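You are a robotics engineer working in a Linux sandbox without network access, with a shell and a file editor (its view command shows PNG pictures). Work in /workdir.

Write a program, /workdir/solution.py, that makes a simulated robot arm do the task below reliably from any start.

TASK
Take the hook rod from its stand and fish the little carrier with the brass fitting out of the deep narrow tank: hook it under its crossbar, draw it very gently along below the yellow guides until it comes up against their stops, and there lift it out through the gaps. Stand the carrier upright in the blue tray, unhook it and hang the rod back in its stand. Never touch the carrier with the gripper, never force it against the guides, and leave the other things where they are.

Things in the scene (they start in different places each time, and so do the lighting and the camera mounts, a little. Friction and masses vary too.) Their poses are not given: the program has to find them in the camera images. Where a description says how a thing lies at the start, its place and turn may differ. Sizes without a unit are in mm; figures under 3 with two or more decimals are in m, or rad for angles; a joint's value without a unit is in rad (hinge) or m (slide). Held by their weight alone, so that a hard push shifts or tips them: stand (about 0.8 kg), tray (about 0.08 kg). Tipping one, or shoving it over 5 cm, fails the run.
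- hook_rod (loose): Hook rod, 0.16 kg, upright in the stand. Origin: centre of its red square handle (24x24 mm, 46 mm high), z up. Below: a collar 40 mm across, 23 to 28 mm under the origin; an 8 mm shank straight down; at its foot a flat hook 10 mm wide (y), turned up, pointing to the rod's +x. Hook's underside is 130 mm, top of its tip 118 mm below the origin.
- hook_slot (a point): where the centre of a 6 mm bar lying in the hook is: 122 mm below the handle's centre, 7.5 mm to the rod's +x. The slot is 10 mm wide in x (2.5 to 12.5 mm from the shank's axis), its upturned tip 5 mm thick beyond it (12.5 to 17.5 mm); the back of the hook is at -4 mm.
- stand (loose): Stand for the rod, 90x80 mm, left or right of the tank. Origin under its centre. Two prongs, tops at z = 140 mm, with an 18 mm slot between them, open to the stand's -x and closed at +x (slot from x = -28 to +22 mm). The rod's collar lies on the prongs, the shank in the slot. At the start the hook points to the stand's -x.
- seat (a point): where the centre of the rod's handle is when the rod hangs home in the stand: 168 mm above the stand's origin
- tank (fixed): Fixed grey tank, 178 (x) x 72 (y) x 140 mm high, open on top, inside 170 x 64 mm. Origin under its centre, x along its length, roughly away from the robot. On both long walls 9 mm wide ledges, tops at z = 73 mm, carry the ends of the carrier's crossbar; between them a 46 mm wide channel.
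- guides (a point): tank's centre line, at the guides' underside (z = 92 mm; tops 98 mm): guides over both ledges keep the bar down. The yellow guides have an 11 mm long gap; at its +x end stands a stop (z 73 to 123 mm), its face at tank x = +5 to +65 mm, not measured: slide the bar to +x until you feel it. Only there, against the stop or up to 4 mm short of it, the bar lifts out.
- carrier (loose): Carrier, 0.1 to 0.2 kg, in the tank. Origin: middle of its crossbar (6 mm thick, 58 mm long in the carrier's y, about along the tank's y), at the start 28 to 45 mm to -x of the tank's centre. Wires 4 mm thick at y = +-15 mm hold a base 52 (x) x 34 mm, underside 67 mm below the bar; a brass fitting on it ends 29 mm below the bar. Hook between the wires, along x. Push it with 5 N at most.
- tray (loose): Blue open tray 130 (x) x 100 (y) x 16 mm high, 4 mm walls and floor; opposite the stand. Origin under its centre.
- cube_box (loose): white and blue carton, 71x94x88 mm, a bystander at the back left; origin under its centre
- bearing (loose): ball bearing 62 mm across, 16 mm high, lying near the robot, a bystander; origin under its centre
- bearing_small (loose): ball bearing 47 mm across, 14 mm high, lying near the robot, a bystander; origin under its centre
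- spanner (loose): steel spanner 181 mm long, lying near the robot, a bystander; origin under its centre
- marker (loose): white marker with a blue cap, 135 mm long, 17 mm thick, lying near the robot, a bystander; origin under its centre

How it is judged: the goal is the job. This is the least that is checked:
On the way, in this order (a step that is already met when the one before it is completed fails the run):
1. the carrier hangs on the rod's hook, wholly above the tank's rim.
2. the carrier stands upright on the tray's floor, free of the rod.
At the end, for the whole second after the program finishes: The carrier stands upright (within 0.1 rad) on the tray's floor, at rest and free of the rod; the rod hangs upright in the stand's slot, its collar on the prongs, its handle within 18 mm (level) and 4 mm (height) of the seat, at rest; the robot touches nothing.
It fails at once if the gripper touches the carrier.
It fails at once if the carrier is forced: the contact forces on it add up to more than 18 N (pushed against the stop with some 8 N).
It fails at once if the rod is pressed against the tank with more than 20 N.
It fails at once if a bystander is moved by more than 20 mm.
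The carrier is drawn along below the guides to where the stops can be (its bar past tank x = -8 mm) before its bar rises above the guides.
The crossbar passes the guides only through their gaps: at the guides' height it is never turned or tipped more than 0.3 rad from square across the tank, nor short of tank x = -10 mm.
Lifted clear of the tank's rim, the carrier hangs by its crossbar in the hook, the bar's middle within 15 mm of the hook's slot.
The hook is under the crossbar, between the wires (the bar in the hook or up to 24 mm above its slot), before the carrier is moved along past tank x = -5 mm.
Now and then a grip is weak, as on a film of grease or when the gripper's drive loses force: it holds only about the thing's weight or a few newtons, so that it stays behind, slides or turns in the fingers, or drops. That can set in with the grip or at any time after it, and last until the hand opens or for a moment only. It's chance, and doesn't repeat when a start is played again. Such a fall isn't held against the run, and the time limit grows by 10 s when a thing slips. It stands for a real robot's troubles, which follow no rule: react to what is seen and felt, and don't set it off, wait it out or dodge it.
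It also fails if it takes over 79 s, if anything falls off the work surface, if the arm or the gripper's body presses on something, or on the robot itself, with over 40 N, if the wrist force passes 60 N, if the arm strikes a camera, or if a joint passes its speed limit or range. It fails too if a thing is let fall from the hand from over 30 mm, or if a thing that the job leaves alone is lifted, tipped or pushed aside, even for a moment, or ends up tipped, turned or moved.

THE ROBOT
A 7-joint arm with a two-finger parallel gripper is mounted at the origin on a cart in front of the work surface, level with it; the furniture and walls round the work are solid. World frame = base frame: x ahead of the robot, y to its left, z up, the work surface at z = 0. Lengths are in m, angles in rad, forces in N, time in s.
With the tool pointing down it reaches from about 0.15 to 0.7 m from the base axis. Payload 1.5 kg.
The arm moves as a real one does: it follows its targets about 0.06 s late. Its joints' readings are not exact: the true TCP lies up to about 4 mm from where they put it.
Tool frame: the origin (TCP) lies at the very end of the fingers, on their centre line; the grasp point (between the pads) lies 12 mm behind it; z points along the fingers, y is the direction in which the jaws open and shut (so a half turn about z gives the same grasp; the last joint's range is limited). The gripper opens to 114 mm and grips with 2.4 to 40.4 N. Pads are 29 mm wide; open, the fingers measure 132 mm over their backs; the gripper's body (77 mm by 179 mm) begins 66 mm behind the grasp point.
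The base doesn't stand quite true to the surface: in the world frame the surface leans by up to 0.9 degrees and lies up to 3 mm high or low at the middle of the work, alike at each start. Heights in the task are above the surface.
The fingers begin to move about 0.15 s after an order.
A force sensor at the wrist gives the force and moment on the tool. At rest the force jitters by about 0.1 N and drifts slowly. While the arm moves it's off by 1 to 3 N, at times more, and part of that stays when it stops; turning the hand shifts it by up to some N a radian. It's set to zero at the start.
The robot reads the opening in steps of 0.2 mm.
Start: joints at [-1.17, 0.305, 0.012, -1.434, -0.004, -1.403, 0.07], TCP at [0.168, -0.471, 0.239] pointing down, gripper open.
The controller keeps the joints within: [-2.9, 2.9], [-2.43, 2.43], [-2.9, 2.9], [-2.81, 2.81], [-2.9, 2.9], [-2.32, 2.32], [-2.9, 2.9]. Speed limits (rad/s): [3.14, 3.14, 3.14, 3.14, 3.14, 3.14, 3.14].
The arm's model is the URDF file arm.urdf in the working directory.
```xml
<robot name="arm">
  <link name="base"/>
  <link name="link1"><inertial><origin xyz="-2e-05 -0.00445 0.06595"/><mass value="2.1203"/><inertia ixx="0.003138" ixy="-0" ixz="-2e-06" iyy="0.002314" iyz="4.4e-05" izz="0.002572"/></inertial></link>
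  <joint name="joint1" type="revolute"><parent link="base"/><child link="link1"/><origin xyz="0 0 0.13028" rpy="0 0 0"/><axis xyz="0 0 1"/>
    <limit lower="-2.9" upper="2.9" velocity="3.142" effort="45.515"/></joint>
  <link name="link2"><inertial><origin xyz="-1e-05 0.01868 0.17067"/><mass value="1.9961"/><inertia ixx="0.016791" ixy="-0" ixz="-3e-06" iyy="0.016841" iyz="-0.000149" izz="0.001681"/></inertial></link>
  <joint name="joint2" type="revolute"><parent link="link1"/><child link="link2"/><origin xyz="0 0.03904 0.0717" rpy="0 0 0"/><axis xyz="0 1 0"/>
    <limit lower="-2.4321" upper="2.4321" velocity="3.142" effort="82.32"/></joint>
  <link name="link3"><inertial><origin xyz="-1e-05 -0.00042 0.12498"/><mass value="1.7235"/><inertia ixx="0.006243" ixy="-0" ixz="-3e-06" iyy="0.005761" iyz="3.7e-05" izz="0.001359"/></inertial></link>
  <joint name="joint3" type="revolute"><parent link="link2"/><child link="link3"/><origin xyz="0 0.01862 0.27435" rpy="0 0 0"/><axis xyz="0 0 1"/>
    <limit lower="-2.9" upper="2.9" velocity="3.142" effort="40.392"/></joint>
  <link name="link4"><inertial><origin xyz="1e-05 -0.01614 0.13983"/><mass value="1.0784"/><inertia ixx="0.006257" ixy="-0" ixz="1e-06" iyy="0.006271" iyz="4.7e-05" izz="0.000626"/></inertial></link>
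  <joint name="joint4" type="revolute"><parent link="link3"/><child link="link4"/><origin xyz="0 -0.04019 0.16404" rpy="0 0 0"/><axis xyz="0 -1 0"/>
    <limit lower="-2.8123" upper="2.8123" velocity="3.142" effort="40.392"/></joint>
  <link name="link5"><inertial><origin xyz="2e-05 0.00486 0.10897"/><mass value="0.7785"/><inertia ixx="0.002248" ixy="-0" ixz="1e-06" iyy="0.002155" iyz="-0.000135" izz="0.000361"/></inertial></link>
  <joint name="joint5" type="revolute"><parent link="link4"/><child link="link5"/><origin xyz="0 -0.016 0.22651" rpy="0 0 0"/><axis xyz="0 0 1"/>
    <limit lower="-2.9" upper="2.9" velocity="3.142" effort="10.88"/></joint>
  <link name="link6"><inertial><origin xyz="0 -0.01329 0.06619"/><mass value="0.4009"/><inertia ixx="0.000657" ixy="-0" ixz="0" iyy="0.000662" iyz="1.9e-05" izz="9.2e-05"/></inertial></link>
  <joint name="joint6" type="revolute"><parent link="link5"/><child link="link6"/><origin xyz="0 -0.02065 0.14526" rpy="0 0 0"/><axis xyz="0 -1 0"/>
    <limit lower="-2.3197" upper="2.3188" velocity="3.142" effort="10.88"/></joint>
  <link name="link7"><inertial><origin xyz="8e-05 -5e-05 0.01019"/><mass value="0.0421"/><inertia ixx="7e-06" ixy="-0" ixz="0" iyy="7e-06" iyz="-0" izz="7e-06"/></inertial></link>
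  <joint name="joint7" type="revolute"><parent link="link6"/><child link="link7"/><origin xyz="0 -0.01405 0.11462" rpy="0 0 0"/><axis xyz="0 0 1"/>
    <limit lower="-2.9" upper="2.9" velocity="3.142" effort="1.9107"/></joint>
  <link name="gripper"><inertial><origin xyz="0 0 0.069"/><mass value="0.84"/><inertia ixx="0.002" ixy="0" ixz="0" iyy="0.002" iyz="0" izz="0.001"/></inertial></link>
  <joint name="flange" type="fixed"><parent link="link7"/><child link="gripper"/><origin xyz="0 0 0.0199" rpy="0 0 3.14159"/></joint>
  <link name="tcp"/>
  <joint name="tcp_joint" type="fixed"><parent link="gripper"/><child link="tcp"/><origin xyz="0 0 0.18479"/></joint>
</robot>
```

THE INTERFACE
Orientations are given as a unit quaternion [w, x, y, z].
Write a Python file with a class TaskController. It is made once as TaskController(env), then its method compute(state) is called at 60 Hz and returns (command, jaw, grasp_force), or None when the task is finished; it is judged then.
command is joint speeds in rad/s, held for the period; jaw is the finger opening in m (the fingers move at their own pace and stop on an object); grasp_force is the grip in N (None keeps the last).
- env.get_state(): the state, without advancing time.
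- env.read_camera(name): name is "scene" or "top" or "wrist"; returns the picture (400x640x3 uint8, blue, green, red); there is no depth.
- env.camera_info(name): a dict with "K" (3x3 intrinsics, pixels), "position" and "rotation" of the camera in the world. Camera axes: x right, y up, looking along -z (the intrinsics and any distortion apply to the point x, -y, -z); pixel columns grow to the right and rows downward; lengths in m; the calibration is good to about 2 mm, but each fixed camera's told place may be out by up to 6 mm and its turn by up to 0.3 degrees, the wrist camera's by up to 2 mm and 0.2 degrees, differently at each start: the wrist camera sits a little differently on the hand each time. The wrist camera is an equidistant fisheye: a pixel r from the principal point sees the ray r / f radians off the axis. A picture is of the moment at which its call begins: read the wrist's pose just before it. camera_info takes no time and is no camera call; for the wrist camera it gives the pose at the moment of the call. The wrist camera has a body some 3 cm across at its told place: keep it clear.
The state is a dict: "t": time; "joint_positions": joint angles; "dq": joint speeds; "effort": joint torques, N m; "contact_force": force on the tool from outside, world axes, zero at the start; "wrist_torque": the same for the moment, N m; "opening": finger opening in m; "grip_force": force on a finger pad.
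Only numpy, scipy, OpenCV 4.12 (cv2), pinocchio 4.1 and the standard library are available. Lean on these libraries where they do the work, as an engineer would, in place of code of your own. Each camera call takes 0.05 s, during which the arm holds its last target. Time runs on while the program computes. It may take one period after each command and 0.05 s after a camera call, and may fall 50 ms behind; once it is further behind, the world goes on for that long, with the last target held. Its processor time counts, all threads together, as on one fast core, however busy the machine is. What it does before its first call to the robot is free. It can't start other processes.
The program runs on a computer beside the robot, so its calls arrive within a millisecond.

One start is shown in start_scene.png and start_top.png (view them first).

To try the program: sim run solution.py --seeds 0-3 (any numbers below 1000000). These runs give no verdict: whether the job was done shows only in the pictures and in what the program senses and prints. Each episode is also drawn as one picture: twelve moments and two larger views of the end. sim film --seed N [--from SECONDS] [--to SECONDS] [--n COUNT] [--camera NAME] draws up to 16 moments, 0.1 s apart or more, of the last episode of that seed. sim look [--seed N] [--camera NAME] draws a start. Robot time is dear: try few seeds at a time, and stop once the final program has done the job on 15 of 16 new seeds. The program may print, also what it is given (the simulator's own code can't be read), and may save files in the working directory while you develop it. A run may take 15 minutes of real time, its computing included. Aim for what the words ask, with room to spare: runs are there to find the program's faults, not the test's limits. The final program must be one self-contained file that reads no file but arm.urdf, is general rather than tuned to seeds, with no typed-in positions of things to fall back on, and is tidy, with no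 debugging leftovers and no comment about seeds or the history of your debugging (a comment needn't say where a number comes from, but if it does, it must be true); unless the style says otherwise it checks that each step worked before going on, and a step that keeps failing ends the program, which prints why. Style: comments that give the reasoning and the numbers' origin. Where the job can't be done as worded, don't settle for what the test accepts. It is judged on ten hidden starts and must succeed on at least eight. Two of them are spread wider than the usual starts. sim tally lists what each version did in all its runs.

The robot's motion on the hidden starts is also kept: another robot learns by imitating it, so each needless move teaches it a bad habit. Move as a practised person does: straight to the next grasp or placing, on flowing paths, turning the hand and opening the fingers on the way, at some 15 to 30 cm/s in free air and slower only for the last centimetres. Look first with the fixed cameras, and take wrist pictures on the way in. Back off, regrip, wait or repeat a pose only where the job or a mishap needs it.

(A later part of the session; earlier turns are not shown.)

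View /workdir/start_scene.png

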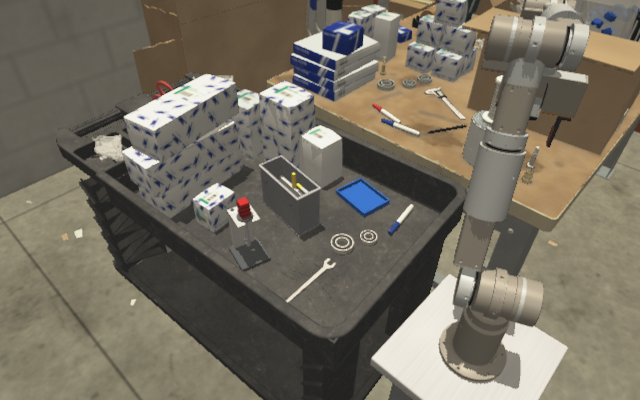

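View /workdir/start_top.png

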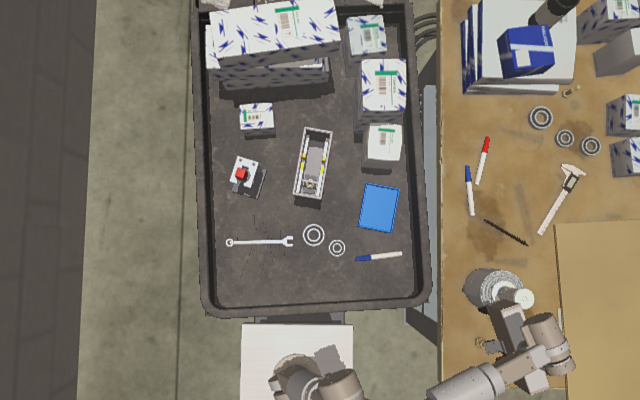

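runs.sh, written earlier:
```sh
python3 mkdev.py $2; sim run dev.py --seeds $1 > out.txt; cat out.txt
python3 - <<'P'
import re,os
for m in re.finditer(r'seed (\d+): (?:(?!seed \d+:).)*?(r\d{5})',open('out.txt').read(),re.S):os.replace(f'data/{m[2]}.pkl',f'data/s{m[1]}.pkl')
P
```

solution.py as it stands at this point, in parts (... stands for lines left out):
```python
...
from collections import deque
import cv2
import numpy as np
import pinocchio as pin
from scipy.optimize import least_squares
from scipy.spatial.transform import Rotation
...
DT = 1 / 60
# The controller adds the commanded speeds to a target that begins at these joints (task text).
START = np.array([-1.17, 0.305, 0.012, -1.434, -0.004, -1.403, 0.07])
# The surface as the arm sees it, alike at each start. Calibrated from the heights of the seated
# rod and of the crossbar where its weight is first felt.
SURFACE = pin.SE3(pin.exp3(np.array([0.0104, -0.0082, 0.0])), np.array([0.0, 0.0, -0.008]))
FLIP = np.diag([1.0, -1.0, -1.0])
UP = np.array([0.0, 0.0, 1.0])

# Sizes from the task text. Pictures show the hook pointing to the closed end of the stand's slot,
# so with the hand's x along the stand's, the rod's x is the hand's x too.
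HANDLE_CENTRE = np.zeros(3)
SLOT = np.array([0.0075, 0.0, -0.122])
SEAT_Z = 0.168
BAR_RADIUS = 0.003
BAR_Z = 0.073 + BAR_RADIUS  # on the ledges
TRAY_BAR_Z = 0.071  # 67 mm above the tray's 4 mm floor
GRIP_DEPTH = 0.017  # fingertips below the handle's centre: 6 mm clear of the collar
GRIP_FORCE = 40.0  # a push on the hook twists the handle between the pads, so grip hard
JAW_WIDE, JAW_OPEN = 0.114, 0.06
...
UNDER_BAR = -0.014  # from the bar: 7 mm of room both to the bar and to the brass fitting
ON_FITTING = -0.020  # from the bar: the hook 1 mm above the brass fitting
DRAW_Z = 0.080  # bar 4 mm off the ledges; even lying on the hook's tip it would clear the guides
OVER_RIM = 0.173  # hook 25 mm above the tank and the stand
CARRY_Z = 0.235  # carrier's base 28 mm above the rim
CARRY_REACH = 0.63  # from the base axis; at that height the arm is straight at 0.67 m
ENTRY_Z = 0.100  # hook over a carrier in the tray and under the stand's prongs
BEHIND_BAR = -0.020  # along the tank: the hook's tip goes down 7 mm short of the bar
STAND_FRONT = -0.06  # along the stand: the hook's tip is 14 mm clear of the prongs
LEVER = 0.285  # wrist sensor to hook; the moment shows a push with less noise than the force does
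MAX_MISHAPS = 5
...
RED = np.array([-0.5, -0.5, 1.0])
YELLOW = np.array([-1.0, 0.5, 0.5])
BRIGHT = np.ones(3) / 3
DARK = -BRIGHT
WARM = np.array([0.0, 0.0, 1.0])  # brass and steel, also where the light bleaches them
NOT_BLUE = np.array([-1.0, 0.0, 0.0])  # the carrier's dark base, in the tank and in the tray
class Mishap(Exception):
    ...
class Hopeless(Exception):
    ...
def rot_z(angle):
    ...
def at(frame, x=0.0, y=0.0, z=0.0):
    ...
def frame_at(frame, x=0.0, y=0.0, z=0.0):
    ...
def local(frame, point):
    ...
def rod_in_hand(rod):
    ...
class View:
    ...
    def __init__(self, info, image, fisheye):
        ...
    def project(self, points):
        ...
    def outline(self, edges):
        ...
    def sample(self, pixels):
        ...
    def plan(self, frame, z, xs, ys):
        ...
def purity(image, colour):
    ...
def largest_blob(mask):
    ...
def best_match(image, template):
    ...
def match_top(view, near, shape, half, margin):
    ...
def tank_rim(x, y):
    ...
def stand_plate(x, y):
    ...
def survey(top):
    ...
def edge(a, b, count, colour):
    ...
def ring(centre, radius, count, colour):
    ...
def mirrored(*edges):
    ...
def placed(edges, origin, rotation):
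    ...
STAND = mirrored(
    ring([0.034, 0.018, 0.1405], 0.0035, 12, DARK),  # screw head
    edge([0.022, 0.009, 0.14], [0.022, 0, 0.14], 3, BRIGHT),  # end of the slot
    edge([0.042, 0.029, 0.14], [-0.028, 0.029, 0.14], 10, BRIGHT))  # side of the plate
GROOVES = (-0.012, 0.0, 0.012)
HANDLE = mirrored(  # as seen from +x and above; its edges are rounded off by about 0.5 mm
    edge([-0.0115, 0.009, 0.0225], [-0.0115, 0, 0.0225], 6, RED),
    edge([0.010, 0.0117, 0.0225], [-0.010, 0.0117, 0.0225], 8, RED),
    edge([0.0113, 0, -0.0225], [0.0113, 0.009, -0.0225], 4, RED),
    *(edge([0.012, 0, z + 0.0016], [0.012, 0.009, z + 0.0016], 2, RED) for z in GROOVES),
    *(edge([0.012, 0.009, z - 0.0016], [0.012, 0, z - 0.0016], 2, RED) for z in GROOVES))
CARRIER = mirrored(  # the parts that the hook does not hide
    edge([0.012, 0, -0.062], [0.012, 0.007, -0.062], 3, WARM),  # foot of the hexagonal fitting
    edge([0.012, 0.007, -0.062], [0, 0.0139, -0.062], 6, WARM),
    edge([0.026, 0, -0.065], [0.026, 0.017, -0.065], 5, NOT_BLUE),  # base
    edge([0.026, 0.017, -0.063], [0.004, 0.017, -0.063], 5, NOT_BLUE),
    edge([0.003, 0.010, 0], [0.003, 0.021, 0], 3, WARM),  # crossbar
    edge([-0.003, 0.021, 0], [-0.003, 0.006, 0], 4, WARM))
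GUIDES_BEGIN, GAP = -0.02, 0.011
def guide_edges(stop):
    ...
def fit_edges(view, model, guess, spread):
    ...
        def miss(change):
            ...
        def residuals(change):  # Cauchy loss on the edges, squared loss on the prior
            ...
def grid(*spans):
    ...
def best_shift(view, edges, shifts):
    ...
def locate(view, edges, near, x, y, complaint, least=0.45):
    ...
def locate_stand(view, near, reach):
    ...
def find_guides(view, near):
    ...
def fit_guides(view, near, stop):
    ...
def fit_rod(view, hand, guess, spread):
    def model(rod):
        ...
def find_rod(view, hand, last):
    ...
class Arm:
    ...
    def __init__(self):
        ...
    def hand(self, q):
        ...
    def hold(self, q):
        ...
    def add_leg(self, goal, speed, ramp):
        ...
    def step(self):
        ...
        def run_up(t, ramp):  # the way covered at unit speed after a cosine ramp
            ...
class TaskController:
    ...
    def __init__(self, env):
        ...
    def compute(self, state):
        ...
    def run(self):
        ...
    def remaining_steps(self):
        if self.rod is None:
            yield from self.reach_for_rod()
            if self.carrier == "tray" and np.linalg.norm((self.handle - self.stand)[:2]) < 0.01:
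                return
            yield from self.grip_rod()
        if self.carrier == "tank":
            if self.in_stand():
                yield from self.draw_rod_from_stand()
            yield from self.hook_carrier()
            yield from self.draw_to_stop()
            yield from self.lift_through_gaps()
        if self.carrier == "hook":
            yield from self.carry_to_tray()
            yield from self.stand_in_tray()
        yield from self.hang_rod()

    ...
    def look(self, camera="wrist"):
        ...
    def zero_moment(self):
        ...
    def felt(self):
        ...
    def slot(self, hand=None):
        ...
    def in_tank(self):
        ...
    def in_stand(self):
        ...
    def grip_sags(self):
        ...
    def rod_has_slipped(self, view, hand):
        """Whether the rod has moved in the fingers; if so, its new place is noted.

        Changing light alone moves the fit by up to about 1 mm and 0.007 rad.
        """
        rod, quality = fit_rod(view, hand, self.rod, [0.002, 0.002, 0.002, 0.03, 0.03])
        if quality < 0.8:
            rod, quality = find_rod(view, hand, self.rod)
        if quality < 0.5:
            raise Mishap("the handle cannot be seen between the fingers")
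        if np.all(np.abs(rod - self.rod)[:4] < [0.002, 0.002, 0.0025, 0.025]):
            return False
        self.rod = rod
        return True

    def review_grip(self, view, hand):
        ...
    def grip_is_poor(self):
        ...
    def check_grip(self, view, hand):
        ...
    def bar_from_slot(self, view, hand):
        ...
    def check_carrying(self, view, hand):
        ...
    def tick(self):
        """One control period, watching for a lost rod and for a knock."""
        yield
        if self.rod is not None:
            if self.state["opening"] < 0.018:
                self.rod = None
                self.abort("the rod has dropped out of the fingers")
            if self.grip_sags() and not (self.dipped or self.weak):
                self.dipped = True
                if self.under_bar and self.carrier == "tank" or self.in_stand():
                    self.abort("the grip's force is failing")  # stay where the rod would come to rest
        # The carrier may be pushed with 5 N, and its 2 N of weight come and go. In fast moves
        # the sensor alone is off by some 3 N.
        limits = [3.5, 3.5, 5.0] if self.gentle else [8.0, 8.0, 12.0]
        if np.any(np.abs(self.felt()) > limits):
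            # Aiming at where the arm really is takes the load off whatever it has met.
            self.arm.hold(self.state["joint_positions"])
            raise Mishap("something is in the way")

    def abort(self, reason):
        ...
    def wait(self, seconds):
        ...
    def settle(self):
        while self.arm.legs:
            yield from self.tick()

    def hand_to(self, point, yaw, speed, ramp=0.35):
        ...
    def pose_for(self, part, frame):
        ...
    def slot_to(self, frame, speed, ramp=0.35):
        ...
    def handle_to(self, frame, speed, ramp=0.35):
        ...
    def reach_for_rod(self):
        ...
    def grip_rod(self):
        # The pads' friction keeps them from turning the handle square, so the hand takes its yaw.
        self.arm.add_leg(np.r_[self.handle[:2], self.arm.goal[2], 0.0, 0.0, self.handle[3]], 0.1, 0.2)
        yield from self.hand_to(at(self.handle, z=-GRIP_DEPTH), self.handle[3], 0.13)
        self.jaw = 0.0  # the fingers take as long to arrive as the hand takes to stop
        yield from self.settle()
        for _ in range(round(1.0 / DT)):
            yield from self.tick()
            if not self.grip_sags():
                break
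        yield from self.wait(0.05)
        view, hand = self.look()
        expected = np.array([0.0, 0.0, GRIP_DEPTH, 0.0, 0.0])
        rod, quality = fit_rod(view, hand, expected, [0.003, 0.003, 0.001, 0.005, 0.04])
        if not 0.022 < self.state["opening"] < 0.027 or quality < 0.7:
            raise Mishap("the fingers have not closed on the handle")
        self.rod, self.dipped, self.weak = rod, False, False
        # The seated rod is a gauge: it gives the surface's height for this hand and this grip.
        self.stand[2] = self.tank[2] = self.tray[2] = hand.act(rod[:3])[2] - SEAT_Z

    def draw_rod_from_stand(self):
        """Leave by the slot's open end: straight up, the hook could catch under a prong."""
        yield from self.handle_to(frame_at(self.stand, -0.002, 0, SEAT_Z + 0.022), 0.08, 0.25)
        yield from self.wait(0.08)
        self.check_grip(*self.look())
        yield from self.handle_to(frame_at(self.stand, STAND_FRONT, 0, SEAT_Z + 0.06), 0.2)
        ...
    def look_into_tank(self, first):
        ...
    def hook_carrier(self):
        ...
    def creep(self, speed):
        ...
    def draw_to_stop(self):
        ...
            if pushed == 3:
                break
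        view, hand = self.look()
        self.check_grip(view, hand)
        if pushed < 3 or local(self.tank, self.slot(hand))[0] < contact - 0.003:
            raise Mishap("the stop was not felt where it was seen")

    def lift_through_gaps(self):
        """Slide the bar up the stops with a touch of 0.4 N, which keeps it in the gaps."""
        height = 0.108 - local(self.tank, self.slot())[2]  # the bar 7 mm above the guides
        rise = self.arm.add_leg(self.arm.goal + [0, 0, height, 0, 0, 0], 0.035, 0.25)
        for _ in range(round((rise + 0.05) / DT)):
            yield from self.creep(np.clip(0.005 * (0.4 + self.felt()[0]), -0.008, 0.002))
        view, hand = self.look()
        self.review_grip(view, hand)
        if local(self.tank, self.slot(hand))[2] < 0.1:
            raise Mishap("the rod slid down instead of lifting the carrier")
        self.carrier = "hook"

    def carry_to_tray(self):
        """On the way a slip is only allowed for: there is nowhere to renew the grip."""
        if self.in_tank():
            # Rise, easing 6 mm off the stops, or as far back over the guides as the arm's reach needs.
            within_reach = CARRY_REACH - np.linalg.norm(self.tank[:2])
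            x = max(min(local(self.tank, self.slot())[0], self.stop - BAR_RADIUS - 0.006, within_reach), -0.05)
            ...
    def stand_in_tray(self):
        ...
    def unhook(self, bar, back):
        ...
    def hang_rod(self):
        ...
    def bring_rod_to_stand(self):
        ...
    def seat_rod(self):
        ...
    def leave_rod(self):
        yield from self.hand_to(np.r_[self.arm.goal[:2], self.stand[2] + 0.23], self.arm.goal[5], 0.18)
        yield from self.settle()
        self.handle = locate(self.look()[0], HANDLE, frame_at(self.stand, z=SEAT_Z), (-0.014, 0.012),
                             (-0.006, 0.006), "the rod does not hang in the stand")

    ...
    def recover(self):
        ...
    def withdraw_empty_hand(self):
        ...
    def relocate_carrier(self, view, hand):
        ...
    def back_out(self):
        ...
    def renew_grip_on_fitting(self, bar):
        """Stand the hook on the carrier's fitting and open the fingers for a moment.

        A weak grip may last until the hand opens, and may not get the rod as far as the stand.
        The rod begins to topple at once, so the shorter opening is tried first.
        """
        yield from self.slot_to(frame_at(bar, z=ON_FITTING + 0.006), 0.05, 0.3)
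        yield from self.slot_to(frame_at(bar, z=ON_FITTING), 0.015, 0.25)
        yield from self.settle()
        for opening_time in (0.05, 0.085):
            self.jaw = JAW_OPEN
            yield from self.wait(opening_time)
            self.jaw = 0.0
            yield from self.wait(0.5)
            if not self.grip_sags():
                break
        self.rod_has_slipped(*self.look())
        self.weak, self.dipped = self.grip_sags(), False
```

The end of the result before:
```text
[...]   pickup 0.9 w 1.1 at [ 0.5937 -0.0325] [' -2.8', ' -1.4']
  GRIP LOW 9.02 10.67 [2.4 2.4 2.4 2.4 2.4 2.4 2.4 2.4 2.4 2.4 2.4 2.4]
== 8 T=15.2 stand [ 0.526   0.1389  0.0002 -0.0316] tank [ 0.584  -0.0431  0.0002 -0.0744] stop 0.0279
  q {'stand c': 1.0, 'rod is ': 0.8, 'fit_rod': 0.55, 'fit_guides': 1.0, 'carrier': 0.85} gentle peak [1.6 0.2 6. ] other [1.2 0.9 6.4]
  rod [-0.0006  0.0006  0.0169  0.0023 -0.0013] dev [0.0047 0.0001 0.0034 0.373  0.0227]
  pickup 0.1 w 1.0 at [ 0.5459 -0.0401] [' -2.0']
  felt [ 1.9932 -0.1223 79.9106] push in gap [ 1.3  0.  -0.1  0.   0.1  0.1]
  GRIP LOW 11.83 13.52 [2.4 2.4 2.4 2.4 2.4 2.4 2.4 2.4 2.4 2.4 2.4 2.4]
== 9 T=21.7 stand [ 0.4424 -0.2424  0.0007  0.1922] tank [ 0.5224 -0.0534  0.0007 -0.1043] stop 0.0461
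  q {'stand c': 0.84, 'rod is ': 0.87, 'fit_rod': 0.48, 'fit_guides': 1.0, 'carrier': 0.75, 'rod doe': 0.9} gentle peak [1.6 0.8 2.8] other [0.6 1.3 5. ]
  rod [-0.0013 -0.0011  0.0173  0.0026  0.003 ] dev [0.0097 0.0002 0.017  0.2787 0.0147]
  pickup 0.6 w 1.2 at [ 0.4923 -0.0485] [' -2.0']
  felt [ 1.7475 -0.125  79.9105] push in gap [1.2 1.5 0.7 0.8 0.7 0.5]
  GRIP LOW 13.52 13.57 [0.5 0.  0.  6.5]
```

```bash
cd /workdir; python3 - <<'E'
s=open('solution.py').read()
def rep(a,b):
    global s
    assert s.count(a)==1,(s.count(a),a)
    s=s.replace(a,b)
rep('''        if np.any(np.abs(self.felt()) > limits):
            # Aiming at where the arm really is takes the load off whatever it has met.
            self.arm.hold(self.state["joint_positions"])
''','''        force = self.felt()
        if np.any(np.abs(force) > limits):
            # Take the load off: aim at where the arm really is, then give way by 2 mm.
            self.arm.hold(self.state["joint_positions"])
            away = rot_z(self.tank[3]) @ force / np.linalg.norm(force)
            self.arm.add_leg(self.arm.goal + np.r_[0.002 * away, 0, 0, 0], 0.05, 0.1)
''')
rep('''        yield from self.settle()
        for _ in range(self.wrenches.maxlen):''','''        while self.arm.legs:
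            yield
        for _ in range(self.wrenches.maxlen):''')
rep('''            self.jaw = 0.0
            yield from self.wait(0.5)
''','''            self.jaw = 0.0
            # Closing pads press the rod down a little; rising meanwhile spares the carrier.
            self.arm.add_leg(self.arm.goal + [0, 0, 0.004, 0, 0, 0], 0.05, 0.25)
            yield from self.wait(0.5)
''')
rep('''            return False
        self.rod = rod
''','''            return False
        print(f"At {self.state['t']:.1f} s: the rod has moved in the fingers.")
        self.rod = rod
''')
rep("UP = np.array([0.0, 0.0, 1.0])\n","")
open('solution.py','w').write(s)
import json
json.dump({"r96225":["lift_through_gaps",0.15,"weak",0],"r89663":["carry_to_tray",2.6,"weak",0],"r51683":["draw_rod_from_stand",0.25,"open",0.25],"r29439":["seat_rod",-0.0,"open",0.03]},open('plan.json','w'))
E
bash runs.sh 8-11 h1.py;  python3 summ.py 8 9 10 11; python3 show.py s8 q
```

View /workdir/w.png

```text
seed 8: ran (31.7 s, 0.07 s of it while the program computed)
  peaks (forces smoothed over 0.04 s; joint_speed as a share of its limit): {'wrist_N': 4.28, 'joint_speed': 0.26}
  printed:
    ['lift_through_gaps', 0.15, 'weak', 0]
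    At 11.8 s: the grip's force is failing.
    At 12.2 s: the rod has moved in the fingers.
    At 13.8 s: the rod has moved in the fingers.
    r96225
seed 9: ran (24.97 s, 0.07 s of it while the program computed)
  peaks (forces smoothed over 0.04 s; joint_speed as a share of its limit): {'wrist_N': 4.59, 'joint_speed': 0.32}
  printed:
    ['carry_to_tray', 2.6, 'weak', 0]
    At 17.3 s: the rod has moved in the fingers.
    r89663
seed 10: ran (26.63 s, 0.07 s of it while the program computed)
  peaks (forces smoothed over 0.04 s; joint_speed as a share of its limit): {'wrist_N': 4.4, 'joint_speed': 0.26}
  printed:
    ['draw_rod_from_stand', 0.25, 'open', 0.25]
    At 4.6 s: the grip's force is failing.
    At 5.0 s: the rod has moved in the fingers.
    r51683
seed 11: ran (24.02 s, 0.06 s of it while the program computed)
  peaks (forces smoothed over 0.04 s; joint_speed as a share of its limit): {'wrist_N': 4.54, 'joint_speed': 0.37}
  printed:
    ['seat_rod', -0.0, 'open', 0.03]
    At 20.6 s: the grip's force is failing.
    At 21.0 s: the rod has moved in the fingers.
    r29439
seed 8 drawn, picture: /workdir/pics/film_37_8.png
seed 9 drawn, picture: /workdir/pics/film_37_9.png
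seed 10 drawn, picture: /workdir/pics/film_37_10.png
seed 11 drawn, picture: /workdir/pics/film_37_11.png
4 run
== 8 T=30.2 stand [ 0.5266  0.1398  0.0002 -0.0364] tank [ 0.5849 -0.0432  0.0002 -0.0757] stop 0.0284
  q {'stand c': 0.82, 'rod is ': 0.82, 'fit_rod': 0.58, 'fit_guides': 1.0, 'carrier': 0.88, 'rod doe': 0.93} gentle peak [1.7 0.2 2.8] other [1.1 0.9 2.6]
  rod [-0.0006  0.0007  0.0168  0.0019 -0.0015] dev [0.0044 0.0002 0.0037 0.4063 0.0109]
  pickup 0.1 w 1.1 at [ 0.5457 -0.04  ] [' -2.0', ' -1.3']
  felt [ 0.6439 -0.1161 79.9263] push in gap [ 1.2  0.  -0.  -0.   0.1  0.1]
  GRIP LOW 11.85 13.53 [2.4 2.4 2.4 2.4 2.4 2.4 2.4 2.4 2.4 2.4 2.4 2.4]
== 9 T=23.5 stand [ 0.4423 -0.2426  0.0007  0.1943] tank [ 0.5224 -0.0534  0.0007 -0.1043] stop 0.0461
  q {'stand c': 0.94, 'rod is ': 0.87, 'fit_rod': 0.33, 'fit_guides': 1.0, 'carrier': 0.75, 'rod doe': 0.92} gentle peak [1.6 0.2 2.9] other [0.8 0.7 2.8]
  rod [-0.0013 -0.0011  0.0173  0.0026  0.003 ] dev [0.011  0.0003 0.0041 0.4659 0.0239]
  pickup 0.6 w 1.2 at [ 0.4923 -0.0485] [' -2.0']
  felt [ 1.7475 -0.125  79.9105] push in gap [1.2 1.5 0.7 0.8 0.7 0.5]
  GRIP LOW 14.57 17.05 [2.4 2.4 2.4 2.4 2.4 2.4 2.4 2.4 2.4 2.4 2.4 2.4]
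== 10 T=25.2 stand [ 0.4983  0.1028 -0.0006 -0.2478] tank [ 0.5612 -0.0357 -0.0006 -0.2109] stop 0.0476
  q {'stand c': 0.8, 'rod is ': 0.83, 'fit_rod': 0.48, 'rod doe': 0.9, 'fit_guides': 0.99, 'carrier': 0.83} gentle peak [1.6 0.3 2.5] other [0.8 0.9 3.8]
  rod [-0.0004  0.001   0.0162  0.0046  0.0037] dev [0.0082 0.0004 0.0192 0.242  0.0083]
  GRIP LOW 4.63 4.88 [1.  0.  0.  0.  0.2 0.1 0.  0.1 0.  0.  0.  0. ]
== 11 T=22.6 stand [ 0.4216  0.1227 -0.0007 -0.322 ] tank [ 0.4972 -0.0682 -0.0007  0.1064] stop 0.0342
  q {'stand c': 0.64, 'rod is ': 0.77, 'fit_rod': 0.43, 'fit_guides': 0.92, 'carrier': 0.73, 'rod doe': 0.93} gentle peak [1.4 0.3 2.4] other [0.8 0.8 5.1]
  rod [-0.0012 -0.0006  0.016   0.0042  0.0038] dev [0.0046 0.0002 0.0066 0.2509 0.0094]
  pickup 0.2 w 1.4 at [ 0.4573 -0.072 ] [' -1.7']
  felt [ 1.9552 -0.0957 79.8961] push in gap [1.2 1.4 0.7 0.8 0.8 0.6]
  GRIP LOW 20.64 21.51 [ 0.   0.  16.2 32.5 29.4 28.  27.3 27.  26.8 26.8 26.7 26.7]
```

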